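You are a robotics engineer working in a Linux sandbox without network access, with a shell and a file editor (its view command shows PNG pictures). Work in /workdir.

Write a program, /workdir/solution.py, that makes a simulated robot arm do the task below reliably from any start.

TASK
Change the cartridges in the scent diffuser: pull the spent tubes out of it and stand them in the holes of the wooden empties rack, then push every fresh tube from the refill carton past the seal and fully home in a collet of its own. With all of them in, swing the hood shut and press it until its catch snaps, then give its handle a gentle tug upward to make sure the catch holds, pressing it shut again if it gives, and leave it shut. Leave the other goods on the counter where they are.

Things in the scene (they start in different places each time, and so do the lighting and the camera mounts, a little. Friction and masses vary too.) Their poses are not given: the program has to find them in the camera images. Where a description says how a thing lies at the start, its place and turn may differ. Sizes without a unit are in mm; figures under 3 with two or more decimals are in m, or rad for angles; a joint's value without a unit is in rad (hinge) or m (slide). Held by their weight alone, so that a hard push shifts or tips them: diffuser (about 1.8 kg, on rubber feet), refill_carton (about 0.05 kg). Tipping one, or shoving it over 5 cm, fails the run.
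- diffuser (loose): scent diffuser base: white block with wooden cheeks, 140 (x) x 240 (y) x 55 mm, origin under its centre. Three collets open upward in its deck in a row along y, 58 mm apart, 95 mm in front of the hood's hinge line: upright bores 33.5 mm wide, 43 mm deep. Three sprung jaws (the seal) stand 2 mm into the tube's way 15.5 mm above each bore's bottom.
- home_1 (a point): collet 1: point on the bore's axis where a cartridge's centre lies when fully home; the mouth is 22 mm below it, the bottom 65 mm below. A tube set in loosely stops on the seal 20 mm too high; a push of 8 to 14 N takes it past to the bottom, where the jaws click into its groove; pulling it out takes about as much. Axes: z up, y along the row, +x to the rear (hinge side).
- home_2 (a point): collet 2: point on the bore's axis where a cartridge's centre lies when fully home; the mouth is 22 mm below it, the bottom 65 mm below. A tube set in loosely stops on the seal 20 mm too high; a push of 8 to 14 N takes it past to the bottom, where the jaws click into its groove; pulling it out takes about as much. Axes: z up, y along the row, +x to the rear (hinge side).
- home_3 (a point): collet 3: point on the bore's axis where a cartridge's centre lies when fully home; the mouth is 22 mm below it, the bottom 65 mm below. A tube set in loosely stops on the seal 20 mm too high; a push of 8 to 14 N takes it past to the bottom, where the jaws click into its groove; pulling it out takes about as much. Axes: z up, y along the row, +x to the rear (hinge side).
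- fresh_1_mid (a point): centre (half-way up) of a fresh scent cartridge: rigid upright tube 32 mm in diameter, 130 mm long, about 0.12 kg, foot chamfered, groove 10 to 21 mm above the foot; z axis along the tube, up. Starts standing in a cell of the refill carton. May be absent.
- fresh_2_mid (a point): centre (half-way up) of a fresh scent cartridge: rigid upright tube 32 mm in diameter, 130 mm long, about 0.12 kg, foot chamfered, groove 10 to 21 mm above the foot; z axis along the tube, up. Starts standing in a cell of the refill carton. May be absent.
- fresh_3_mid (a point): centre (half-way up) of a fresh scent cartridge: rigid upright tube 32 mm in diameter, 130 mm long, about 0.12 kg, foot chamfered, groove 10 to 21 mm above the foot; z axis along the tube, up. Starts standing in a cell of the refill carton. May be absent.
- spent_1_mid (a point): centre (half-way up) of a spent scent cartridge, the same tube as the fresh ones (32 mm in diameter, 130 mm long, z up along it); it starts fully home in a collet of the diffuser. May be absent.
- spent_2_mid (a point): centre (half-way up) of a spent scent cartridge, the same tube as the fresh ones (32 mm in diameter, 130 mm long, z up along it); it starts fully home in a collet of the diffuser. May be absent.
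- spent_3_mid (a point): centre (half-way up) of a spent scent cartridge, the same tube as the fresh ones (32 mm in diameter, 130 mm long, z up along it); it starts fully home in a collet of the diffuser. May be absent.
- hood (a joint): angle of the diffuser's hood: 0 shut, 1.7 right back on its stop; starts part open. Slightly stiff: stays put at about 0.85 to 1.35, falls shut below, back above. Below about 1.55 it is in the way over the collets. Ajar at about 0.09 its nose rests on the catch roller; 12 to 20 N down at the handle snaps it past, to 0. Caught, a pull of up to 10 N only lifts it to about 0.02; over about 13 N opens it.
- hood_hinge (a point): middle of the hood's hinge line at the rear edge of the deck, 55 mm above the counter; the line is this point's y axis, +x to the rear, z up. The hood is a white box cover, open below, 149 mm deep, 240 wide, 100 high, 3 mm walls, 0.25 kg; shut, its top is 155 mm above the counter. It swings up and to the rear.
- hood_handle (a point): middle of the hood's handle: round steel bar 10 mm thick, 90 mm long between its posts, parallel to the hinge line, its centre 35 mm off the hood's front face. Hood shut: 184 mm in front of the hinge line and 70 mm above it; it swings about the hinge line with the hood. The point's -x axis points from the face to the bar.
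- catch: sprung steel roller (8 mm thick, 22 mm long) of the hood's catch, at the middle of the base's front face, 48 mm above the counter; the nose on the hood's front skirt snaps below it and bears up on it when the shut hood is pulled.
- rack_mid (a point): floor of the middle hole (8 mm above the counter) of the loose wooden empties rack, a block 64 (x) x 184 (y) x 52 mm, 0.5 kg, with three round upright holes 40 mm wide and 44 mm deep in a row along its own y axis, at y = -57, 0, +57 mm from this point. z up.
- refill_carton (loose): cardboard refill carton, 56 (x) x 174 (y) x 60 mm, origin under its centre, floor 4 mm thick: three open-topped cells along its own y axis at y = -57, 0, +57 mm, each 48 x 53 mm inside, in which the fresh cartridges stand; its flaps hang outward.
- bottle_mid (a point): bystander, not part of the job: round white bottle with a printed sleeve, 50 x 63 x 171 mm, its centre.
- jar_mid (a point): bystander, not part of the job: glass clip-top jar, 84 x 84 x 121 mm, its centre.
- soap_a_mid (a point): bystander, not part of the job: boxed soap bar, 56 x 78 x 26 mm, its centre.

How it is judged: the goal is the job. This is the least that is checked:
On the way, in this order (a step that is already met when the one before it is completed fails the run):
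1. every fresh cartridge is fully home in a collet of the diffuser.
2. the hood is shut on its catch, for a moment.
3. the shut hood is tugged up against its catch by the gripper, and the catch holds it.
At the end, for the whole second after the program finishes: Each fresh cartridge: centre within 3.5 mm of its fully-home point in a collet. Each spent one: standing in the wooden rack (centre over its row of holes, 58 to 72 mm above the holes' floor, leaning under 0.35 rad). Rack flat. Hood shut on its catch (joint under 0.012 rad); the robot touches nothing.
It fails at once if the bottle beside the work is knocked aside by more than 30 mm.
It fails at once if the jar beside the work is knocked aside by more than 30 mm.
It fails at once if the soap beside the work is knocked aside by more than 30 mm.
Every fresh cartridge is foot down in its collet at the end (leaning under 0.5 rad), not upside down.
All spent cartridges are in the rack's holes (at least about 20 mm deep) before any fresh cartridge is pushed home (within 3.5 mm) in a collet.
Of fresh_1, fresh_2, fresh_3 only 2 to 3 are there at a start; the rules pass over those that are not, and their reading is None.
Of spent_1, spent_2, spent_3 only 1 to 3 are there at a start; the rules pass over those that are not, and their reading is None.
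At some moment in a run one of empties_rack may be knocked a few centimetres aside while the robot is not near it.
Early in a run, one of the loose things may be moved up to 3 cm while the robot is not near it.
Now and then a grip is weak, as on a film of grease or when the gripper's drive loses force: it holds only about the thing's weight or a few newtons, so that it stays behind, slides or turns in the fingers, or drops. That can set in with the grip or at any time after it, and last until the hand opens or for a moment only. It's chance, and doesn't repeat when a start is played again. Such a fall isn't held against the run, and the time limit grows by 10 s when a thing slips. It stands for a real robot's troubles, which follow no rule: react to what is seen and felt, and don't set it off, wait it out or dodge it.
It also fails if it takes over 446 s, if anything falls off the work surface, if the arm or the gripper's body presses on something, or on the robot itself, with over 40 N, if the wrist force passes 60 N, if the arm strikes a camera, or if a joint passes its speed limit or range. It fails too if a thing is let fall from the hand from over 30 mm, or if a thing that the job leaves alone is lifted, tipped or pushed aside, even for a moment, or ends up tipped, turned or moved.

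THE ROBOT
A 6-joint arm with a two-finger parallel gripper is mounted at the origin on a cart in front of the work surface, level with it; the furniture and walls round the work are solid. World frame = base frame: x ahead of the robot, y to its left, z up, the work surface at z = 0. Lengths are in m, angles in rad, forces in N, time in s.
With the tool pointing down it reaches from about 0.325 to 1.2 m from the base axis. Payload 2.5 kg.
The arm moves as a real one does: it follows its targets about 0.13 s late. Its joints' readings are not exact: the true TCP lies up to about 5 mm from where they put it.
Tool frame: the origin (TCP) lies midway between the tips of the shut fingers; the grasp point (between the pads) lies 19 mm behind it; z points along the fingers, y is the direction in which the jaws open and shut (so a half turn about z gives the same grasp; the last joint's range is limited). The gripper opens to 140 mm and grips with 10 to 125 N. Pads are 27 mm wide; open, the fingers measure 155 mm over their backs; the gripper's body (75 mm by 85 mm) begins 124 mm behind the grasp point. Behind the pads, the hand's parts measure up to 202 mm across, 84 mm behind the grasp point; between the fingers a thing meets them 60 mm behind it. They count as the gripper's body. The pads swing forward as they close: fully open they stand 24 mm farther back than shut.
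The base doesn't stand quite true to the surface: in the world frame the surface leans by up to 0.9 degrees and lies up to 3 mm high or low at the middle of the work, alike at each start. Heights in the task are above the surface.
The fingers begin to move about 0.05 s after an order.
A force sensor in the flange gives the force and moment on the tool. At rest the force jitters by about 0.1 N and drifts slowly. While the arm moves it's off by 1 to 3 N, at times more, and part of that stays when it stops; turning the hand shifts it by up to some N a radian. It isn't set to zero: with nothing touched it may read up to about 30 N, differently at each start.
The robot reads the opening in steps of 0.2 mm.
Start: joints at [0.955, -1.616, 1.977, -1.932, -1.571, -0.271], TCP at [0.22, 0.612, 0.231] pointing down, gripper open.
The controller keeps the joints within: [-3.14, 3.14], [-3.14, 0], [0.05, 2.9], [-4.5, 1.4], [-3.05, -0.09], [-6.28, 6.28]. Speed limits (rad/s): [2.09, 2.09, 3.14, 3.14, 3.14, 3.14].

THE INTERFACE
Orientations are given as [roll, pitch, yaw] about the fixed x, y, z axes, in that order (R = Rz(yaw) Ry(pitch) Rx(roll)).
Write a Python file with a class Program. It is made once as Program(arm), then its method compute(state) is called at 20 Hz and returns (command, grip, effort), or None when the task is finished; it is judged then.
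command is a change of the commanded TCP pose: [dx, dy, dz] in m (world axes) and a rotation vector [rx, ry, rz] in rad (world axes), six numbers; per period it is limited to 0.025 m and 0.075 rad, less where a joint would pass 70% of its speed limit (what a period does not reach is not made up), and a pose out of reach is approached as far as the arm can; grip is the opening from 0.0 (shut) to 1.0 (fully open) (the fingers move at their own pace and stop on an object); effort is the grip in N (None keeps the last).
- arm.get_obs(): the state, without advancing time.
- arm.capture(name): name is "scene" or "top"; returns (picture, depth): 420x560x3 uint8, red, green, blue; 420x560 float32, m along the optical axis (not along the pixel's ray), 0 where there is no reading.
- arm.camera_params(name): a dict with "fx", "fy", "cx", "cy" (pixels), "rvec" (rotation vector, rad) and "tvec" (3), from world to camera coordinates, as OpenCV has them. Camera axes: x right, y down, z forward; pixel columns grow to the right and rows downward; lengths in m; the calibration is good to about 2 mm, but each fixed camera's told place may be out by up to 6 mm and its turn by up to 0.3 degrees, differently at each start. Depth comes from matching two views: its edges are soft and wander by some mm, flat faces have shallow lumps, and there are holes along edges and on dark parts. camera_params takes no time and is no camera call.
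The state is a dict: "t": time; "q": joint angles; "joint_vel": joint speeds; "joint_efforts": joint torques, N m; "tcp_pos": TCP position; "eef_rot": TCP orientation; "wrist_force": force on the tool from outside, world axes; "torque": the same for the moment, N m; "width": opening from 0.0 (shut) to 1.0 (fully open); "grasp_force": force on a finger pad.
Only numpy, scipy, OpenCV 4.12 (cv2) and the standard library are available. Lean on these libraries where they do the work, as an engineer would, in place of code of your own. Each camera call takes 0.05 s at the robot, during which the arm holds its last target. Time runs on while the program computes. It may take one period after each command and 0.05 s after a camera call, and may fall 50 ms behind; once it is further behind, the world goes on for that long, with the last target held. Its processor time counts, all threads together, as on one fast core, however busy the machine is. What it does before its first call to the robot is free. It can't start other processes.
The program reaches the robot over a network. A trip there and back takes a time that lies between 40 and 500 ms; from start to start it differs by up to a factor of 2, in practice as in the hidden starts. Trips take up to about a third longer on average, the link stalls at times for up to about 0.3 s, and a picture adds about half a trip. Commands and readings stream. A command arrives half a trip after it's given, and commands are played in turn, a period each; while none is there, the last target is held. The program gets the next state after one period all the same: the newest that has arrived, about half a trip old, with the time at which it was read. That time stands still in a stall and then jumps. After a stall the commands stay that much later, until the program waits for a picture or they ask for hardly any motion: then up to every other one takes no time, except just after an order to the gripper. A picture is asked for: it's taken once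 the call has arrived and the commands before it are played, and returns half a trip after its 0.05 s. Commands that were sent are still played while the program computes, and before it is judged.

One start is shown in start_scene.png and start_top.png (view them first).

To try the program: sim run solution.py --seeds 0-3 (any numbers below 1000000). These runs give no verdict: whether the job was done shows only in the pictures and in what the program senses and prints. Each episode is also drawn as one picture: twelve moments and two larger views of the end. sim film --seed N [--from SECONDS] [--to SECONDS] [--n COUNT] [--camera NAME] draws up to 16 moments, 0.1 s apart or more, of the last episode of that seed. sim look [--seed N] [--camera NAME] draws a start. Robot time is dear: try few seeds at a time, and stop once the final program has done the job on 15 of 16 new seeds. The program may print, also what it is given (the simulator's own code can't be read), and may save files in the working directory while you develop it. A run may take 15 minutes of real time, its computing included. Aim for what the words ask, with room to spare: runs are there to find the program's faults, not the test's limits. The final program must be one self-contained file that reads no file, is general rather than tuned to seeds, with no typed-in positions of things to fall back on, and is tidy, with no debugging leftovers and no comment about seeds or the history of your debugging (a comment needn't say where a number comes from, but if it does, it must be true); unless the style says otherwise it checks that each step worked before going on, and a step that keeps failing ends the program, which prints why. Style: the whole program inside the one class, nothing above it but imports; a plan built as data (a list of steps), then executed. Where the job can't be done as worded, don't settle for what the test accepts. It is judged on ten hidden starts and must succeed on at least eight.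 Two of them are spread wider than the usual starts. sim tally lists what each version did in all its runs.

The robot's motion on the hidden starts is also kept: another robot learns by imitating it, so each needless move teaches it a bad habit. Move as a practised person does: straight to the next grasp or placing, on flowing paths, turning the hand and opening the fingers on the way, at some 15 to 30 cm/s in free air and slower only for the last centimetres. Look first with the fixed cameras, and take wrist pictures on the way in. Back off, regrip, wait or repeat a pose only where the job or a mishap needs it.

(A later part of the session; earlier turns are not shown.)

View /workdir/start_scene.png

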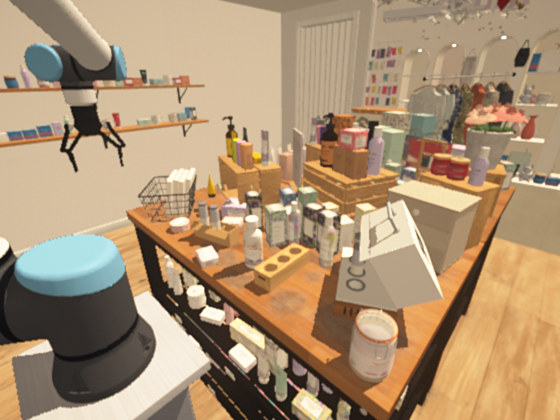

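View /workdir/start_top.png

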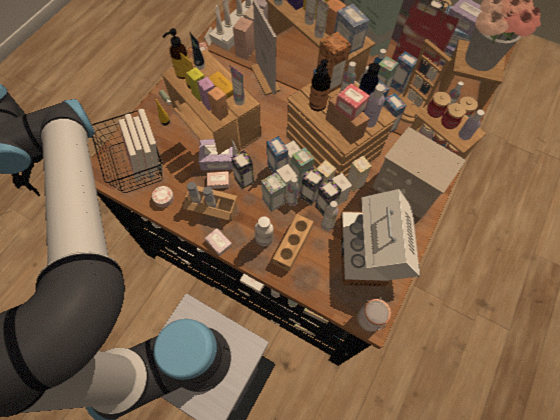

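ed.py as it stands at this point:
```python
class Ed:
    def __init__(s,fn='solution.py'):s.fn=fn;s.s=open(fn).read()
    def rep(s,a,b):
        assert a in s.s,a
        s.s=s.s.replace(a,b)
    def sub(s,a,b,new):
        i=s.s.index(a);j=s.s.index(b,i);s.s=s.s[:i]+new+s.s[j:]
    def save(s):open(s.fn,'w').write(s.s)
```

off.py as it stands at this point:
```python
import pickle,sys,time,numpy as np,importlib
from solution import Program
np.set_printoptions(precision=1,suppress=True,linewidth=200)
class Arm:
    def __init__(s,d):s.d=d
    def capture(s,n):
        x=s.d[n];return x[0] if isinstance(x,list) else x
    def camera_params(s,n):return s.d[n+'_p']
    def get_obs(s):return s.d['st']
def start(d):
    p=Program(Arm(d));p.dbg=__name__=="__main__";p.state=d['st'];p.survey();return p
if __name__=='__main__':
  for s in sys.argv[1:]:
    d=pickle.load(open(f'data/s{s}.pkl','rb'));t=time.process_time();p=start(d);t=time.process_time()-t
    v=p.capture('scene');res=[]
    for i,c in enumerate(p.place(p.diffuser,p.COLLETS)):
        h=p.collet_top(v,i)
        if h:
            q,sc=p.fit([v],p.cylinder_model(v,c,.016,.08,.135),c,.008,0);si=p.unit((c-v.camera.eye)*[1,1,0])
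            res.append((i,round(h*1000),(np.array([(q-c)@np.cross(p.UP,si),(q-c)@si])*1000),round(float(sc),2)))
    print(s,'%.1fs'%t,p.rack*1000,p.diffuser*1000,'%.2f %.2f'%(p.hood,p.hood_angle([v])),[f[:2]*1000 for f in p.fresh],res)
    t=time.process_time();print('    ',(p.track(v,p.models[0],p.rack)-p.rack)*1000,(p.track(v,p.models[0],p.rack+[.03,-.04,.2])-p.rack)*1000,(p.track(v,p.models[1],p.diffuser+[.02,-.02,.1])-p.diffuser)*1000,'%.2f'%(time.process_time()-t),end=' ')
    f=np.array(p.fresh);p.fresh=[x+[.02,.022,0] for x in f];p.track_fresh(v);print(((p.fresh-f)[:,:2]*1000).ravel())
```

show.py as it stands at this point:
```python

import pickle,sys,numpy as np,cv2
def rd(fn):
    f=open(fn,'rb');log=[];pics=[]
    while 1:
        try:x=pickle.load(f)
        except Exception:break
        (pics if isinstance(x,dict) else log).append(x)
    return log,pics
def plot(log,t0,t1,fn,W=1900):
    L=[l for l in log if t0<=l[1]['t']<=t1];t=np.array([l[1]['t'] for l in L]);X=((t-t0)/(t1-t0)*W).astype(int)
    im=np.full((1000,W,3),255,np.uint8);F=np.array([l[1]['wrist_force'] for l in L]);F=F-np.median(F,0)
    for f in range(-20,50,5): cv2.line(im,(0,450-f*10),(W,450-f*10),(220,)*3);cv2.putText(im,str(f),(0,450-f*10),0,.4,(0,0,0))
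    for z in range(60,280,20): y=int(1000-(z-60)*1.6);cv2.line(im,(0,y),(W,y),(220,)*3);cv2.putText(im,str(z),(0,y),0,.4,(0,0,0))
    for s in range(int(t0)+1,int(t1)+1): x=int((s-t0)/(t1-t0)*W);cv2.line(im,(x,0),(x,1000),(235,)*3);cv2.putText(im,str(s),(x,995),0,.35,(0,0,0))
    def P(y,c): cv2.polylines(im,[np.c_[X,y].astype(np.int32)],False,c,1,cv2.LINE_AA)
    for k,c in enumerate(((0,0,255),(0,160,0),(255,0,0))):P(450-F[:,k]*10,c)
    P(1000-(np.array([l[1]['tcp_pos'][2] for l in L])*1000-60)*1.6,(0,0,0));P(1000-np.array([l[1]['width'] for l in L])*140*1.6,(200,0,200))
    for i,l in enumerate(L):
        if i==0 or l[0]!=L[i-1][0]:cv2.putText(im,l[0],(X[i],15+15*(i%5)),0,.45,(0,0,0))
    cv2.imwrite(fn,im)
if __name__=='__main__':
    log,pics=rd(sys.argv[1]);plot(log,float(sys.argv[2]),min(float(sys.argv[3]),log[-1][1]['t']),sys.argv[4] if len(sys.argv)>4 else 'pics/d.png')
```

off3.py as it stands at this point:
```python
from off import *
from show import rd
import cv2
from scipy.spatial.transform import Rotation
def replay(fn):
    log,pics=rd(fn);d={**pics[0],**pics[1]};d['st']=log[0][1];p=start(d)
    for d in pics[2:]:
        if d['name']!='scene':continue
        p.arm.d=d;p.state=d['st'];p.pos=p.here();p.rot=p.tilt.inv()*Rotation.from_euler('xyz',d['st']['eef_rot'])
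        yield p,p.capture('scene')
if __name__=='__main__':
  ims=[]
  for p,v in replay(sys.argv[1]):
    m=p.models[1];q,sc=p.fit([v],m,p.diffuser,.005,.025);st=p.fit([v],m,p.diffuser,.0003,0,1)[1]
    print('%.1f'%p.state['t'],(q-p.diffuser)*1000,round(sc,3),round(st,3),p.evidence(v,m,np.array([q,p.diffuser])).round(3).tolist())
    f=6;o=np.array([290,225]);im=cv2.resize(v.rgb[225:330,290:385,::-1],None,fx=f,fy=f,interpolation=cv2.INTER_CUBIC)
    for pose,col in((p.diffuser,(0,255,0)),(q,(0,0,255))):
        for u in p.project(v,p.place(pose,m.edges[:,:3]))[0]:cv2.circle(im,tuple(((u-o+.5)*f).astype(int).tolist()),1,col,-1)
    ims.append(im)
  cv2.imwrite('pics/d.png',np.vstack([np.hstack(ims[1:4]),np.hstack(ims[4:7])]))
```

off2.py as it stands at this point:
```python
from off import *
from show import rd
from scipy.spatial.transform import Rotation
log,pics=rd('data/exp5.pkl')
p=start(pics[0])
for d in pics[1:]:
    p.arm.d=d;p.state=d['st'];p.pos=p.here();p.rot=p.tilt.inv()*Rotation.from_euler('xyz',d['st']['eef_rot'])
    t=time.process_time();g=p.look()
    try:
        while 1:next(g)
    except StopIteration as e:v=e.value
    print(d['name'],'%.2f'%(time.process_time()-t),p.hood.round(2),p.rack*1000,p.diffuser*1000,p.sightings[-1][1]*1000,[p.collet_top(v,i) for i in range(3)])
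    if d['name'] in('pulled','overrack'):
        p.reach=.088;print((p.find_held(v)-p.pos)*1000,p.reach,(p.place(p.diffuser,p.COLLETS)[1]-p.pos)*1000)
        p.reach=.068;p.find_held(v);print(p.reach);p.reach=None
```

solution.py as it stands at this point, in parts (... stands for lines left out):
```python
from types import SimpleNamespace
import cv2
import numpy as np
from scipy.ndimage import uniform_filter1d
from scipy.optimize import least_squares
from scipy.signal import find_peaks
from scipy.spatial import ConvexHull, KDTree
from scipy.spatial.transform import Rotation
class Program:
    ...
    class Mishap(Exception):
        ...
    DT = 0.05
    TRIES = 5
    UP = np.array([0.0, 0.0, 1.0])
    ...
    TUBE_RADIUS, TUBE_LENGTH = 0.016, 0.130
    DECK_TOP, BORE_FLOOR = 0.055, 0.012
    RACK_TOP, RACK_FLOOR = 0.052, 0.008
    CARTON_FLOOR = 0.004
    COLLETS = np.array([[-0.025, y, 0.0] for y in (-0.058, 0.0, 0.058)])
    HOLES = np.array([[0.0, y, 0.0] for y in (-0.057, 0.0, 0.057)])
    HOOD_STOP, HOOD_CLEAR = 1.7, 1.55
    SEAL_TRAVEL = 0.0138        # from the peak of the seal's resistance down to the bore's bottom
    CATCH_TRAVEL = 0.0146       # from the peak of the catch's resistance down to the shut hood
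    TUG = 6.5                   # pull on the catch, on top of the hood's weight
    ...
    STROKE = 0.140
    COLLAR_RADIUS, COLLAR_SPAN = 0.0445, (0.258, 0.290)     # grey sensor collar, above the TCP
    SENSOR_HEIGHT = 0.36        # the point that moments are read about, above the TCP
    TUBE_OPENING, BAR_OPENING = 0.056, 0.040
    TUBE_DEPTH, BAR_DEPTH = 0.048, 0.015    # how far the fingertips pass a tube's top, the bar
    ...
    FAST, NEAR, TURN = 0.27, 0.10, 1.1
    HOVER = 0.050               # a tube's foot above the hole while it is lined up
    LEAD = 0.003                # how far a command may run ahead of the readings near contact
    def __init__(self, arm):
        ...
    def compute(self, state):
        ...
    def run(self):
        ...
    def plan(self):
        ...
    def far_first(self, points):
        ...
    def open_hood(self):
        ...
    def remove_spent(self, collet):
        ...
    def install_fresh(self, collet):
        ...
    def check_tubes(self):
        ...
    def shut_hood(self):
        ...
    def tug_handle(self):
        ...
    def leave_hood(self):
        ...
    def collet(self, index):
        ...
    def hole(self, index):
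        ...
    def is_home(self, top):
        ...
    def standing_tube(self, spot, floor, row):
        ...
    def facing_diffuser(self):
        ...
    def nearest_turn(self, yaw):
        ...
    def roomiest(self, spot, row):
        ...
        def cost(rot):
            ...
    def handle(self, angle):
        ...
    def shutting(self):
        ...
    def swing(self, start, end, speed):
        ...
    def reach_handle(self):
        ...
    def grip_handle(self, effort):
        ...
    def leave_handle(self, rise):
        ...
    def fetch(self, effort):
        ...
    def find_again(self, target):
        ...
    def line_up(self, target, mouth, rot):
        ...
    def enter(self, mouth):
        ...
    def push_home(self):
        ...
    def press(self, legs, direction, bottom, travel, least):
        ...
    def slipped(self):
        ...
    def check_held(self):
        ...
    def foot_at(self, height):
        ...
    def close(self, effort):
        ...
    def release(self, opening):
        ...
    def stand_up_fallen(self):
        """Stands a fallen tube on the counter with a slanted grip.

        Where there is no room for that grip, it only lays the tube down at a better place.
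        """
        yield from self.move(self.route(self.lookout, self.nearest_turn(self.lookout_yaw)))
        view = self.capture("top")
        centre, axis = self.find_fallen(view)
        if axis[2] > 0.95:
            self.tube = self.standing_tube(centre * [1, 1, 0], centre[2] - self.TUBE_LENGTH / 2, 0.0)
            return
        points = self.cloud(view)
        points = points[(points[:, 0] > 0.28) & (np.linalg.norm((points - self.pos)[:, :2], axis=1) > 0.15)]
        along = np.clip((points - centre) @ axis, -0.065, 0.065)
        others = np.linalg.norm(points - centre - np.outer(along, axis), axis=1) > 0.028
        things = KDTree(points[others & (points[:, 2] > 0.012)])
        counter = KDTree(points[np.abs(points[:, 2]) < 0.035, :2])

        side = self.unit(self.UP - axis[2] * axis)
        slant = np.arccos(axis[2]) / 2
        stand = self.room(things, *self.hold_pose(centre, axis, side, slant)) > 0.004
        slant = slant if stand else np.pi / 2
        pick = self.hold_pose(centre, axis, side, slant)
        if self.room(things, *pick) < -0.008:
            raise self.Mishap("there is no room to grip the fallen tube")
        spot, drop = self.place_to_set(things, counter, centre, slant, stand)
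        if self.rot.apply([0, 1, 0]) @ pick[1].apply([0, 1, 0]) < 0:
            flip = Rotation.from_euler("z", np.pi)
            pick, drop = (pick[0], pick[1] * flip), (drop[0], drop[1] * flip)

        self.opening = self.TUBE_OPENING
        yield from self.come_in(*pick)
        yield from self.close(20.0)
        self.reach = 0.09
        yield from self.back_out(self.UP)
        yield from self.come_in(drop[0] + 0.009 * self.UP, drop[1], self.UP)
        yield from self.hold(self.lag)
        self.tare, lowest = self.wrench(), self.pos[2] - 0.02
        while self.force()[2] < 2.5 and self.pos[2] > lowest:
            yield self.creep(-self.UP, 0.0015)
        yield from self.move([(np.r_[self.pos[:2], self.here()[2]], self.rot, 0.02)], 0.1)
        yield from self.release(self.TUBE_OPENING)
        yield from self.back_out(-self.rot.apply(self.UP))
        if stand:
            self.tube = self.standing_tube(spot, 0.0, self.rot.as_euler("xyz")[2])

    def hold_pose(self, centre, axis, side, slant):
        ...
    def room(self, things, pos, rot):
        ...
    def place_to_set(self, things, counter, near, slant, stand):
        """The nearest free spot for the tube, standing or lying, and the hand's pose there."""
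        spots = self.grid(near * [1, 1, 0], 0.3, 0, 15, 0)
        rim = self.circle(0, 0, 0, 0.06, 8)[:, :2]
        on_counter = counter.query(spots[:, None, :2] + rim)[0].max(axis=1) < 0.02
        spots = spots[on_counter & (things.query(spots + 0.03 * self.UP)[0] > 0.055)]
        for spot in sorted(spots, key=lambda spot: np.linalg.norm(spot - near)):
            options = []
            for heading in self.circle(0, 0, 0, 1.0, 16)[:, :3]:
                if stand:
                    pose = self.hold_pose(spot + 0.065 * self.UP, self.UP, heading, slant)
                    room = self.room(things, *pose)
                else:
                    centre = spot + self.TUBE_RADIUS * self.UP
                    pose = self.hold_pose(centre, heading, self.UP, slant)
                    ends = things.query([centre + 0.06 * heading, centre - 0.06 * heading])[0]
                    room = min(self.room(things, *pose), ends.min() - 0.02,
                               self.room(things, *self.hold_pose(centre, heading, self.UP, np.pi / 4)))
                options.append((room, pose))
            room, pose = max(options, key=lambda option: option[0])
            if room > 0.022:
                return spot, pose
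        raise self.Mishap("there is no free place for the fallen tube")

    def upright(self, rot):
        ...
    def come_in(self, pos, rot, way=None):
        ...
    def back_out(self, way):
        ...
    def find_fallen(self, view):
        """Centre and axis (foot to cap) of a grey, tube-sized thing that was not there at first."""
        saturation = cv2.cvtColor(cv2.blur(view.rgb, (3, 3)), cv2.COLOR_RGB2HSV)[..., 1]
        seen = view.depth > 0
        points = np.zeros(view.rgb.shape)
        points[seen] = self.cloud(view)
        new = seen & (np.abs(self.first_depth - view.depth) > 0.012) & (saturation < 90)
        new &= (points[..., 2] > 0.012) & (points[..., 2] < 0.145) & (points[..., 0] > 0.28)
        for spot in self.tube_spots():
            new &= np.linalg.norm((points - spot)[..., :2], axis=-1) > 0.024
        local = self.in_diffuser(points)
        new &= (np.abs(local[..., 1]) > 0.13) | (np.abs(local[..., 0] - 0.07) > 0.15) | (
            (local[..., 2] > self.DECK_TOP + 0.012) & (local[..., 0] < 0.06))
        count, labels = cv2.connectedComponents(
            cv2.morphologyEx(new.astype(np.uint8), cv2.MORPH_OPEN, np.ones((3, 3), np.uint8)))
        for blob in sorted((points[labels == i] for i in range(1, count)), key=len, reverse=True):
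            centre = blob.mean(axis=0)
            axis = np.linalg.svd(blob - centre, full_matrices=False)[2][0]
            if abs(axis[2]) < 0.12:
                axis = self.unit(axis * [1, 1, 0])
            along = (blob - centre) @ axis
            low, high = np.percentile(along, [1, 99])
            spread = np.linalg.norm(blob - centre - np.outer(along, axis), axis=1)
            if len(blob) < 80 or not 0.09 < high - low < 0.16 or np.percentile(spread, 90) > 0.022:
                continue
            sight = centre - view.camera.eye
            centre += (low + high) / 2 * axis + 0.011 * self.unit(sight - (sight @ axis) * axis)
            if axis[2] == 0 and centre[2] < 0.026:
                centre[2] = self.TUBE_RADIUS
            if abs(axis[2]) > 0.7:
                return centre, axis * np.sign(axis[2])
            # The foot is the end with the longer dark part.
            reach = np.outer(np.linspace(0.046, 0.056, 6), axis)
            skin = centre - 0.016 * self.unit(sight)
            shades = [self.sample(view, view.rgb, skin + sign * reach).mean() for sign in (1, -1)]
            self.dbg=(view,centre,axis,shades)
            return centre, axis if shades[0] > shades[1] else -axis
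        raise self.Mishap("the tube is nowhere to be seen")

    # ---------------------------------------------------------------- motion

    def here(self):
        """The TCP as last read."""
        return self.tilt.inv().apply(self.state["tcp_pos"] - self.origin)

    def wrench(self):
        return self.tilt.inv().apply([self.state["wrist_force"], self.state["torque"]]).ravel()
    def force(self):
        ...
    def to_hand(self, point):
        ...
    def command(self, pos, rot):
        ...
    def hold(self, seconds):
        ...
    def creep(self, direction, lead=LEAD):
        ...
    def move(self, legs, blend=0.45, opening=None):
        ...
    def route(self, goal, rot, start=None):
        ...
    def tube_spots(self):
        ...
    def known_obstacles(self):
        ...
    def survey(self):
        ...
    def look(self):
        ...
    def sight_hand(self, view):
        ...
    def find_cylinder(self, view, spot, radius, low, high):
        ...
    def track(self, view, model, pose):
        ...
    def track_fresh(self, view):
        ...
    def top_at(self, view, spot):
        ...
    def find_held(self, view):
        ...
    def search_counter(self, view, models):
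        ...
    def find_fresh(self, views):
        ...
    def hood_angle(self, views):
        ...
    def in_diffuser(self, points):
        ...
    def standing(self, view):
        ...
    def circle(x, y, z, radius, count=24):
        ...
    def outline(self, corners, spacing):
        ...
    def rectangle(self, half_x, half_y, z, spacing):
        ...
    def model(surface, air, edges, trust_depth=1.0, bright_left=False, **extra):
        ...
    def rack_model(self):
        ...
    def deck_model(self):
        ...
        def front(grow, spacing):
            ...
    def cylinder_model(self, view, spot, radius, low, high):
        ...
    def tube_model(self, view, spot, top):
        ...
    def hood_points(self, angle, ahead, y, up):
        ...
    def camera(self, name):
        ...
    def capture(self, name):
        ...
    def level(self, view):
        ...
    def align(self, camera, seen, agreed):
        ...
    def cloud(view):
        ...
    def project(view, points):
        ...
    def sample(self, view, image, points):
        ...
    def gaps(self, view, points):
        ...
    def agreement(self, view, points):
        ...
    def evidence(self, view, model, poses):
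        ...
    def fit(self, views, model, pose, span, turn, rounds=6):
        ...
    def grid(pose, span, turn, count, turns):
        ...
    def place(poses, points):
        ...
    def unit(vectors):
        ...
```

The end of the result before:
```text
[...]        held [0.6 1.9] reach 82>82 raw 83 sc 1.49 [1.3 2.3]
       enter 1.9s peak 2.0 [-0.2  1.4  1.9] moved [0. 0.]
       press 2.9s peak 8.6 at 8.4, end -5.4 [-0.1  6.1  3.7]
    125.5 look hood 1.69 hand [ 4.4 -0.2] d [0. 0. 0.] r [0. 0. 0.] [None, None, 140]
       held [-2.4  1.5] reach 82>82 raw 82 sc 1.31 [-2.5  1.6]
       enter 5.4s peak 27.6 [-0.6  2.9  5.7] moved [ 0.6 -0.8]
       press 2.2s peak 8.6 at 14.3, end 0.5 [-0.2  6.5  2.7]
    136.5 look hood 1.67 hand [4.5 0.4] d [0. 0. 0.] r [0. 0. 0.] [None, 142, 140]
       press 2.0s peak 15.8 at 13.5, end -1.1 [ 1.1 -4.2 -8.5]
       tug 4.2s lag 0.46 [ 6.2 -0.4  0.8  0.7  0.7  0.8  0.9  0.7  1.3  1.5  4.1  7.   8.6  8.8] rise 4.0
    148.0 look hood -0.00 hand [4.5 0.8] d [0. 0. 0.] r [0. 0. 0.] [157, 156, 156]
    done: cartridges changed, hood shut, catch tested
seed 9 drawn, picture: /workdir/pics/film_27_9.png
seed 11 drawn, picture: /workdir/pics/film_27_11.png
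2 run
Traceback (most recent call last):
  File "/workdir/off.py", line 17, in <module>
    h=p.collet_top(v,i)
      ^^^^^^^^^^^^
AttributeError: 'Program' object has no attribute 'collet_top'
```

```bash
cd /workdir; sed -i 's/p.collet_top(v,i)/p.top_at(v,p.collet(i))/' off.py off2.py; ls pics/run_*; python3 -c "
import cv2,glob,numpy as np
f=sorted(glob.glob('pics/run_*_*.png'));im=[cv2.imread(x) for x in f];im+=[im[0]*0]*(6-len(im));cv2.imwrite('pics/d.png',np.vstack([np.hstack(im[:3]),np.hstack(im[3:6])]))"; sim film --seed 9 --from 25 --to 100 --n 16
```

View /workdir/pics/d.png

```text
pics/run_1840_25.png
pics/run_1840_50.png
pics/run_5327_25.png
pics/run_5327_49.png
pics/run_5327_73.png
picture: /workdir/pics/part_0_9.png
```

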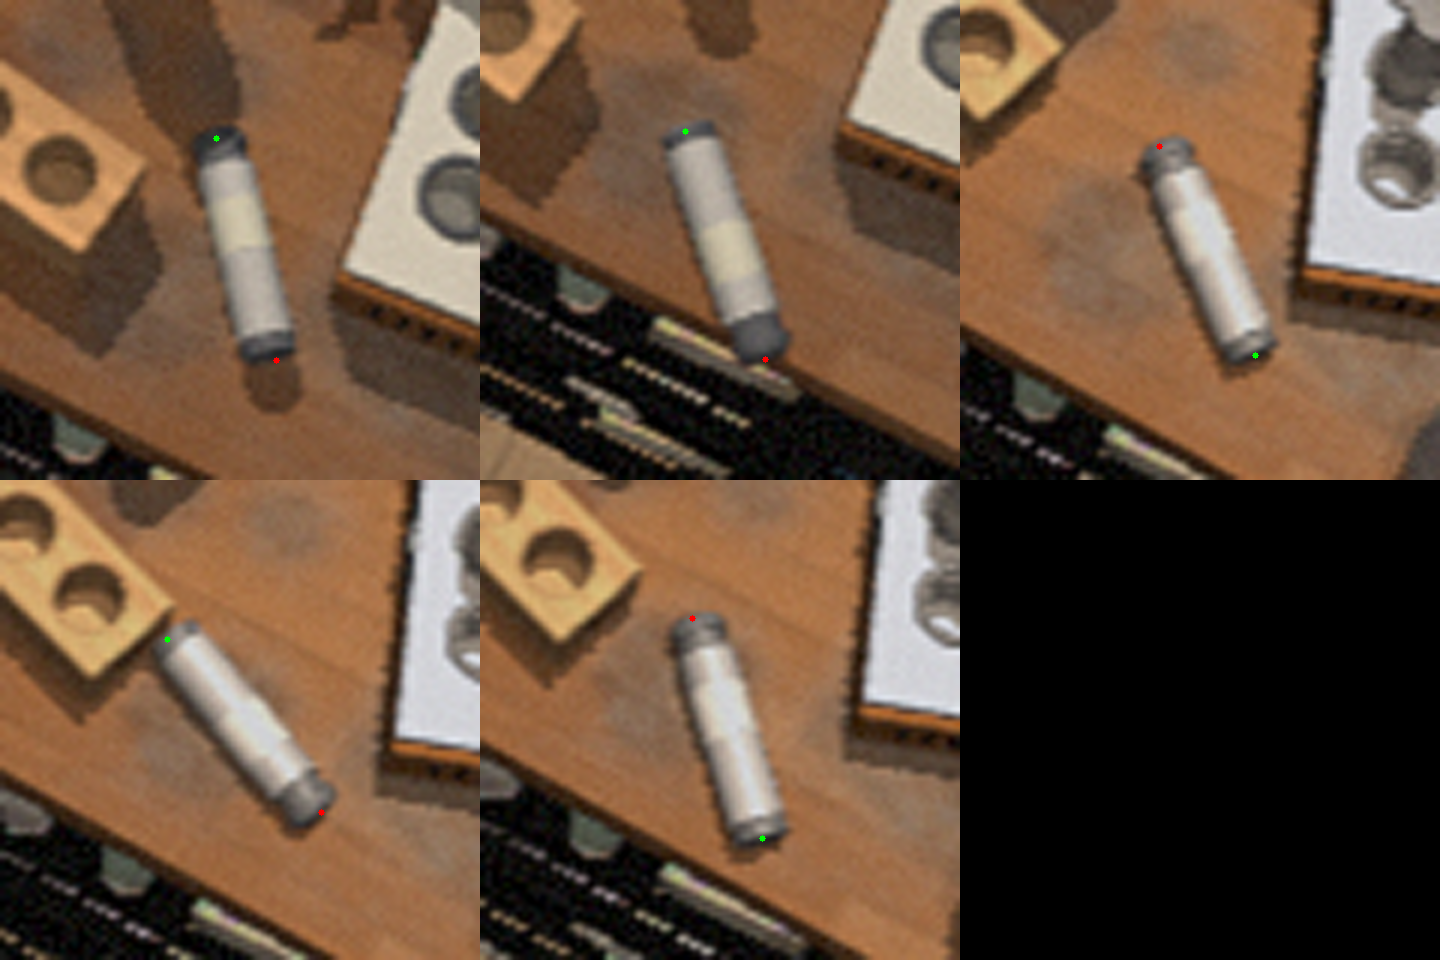

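```bash
cd /workdir; python3 - <<'E'
from ed import Ed
e=Ed()
e.sub("            if axis[2] == 0 and centre[2] < 0.026:",'        raise self.Mishap("the tube is nowhere','''            if abs(axis[2]) > 0.7:
                return centre, axis * np.sign(axis[2])
            if axis[2] == 0 and centre[2] < 0.026:
                centre[2] = self.TUBE_RADIUS
            return self.read_fallen(view, centre, axis)
''')
e.rep('''    # ---------------------------------------------------------------- motion
''','''    def read_fallen(self, view, centre, axis):
        """Refines a lying tube on its outline; its foot is the end nearer to its tinted band."""
        facing = self.unit(np.cross(np.cross(axis, view.camera.eye - centre), axis))
        side = np.cross(axis, facing)
        body = centre[2] * self.UP + np.outer(np.linspace(-0.05, 0.05, 25), axis)
        edges = [np.hstack([body + sign * self.TUBE_RADIUS * side, np.tile(axis, (len(body), 1))])
                 for sign in (-1, 1)]
        model = self.model(body + self.TUBE_RADIUS * facing, body + 0.04 * facing, np.vstack(edges), 0.3)
        x, y, turn = self.fit([view], model, [*centre[:2], 0], 0.008, 0.18)[0]
        centre = np.array([x, y, centre[2]])
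        axis, side, facing = Rotation.from_euler("z", turn).apply([axis, side, facing])

        millimetres = np.arange(-90, 91)
        skin = np.array([centre + 0.014 * facing + off * side + np.outer(millimetres / 1000, axis)
                         for off in (-0.007, -0.003, 0.0, 0.003, 0.007)])
        red, _, blue = self.sample(view, view.rgb, skin).mean(axis=0).T
        pale = np.correlate(blue, np.r_[[-1.0] * 7, [1.0] * 7, [0.0] * 87, [1.0] * 7, [-1.0] * 7], "same")
        middle = 65 + pale[65:116].argmax()
        tint = red / (blue + 1)
        lead = tint[middle - 31:middle - 4].mean() - tint[middle + 5:middle + 32].mean()
        self.dbg=(0,0,0,lead)
        to_cap = axis if lead > 0 else -axis
        return centre + millimetres[middle] / 1000 * axis - 0.005 * to_cap, to_cap

    # ---------------------------------------------------------------- motion
''')
e.rep("counter = KDTree(points[np.abs(points[:, 2]) < 0.035, :2])","counter = KDTree(points[points[:, 2] > -0.008, :2])")
e.rep("""        rim = self.circle(0, 0, 0, 0.06, 8)[:, :2]
        on_counter = counter.query(spots[:, None, :2] + rim)[0].max(axis=1) < 0.02
""","""        rim = self.circle(0, 0, 0, 0.085, 12)[:, :2]
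        on_counter = counter.query(spots[:, None, :2] + rim)[0].max(axis=1) < 0.02
""")
e.save()
E
cat > off5.py <<'E'
from off import *
from show import rd
import cv2
ims=[]
for fn in sys.argv[1:]:
    log,pics=rd(fn);d={**pics[0],**pics[1]};d['st']=log[0][1];p=start(d);p.hood=1.7;p.spent={0,1,2}
    for d in pics[2:]:
        if d['name']!='top' or d['st']['tcp_pos'][1]<.55:continue
        p.arm.d=d;v=p.capture('top');c,a=p.find_fallen(v);print(c*1000,a,round(p.dbg[3],3));f=6
        u=p.project(v,c)[0].astype(int);im=cv2.resize(v.rgb[u[1]-40:u[1]+40,u[0]-40:u[0]+40,::-1],None,fx=f,fy=f,interpolation=cv2.INTER_CUBIC)
        for k,col in((-.065,(0,0,255)),(.065,(0,255,0))):cv2.circle(im,tuple(((p.project(v,c+k*a)[0]-u+40.5)*f).astype(int).tolist()),3,col,-1)
        ims.append(im)
ims+=[ims[0]*0]*(-len(ims)%3);cv2.imwrite('pics/d.png',np.vstack([np.hstack(ims[i:i+3]) for i in range(0,len(ims),3)]))
E
python3 off5.py data/run_1840.pkl data/run_5327.pkl; python3 show.py data/run_1840.pkl 24 76 pics/e.png
```

View /workdir/pics/d.png

View /workdir/pics/e.png

View /workdir/pics/part_0_9.png

```text
[ 426.  -198.2   16. ] [-0.8 -0.6  0. ] 0.078
[ 345.2 -221.7   16. ] [ 0.7  0.7 -0. ] -0.086
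[ 408.4 -214.    16. ] [ 0.6  0.8 -0. ] -0.033
[ 404.  -171.2   16. ] [-0.4 -0.9  0. ] 0.028
[ 377.  -206.9   16. ] [ 0.7  0.7 -0. ] -0.033
```

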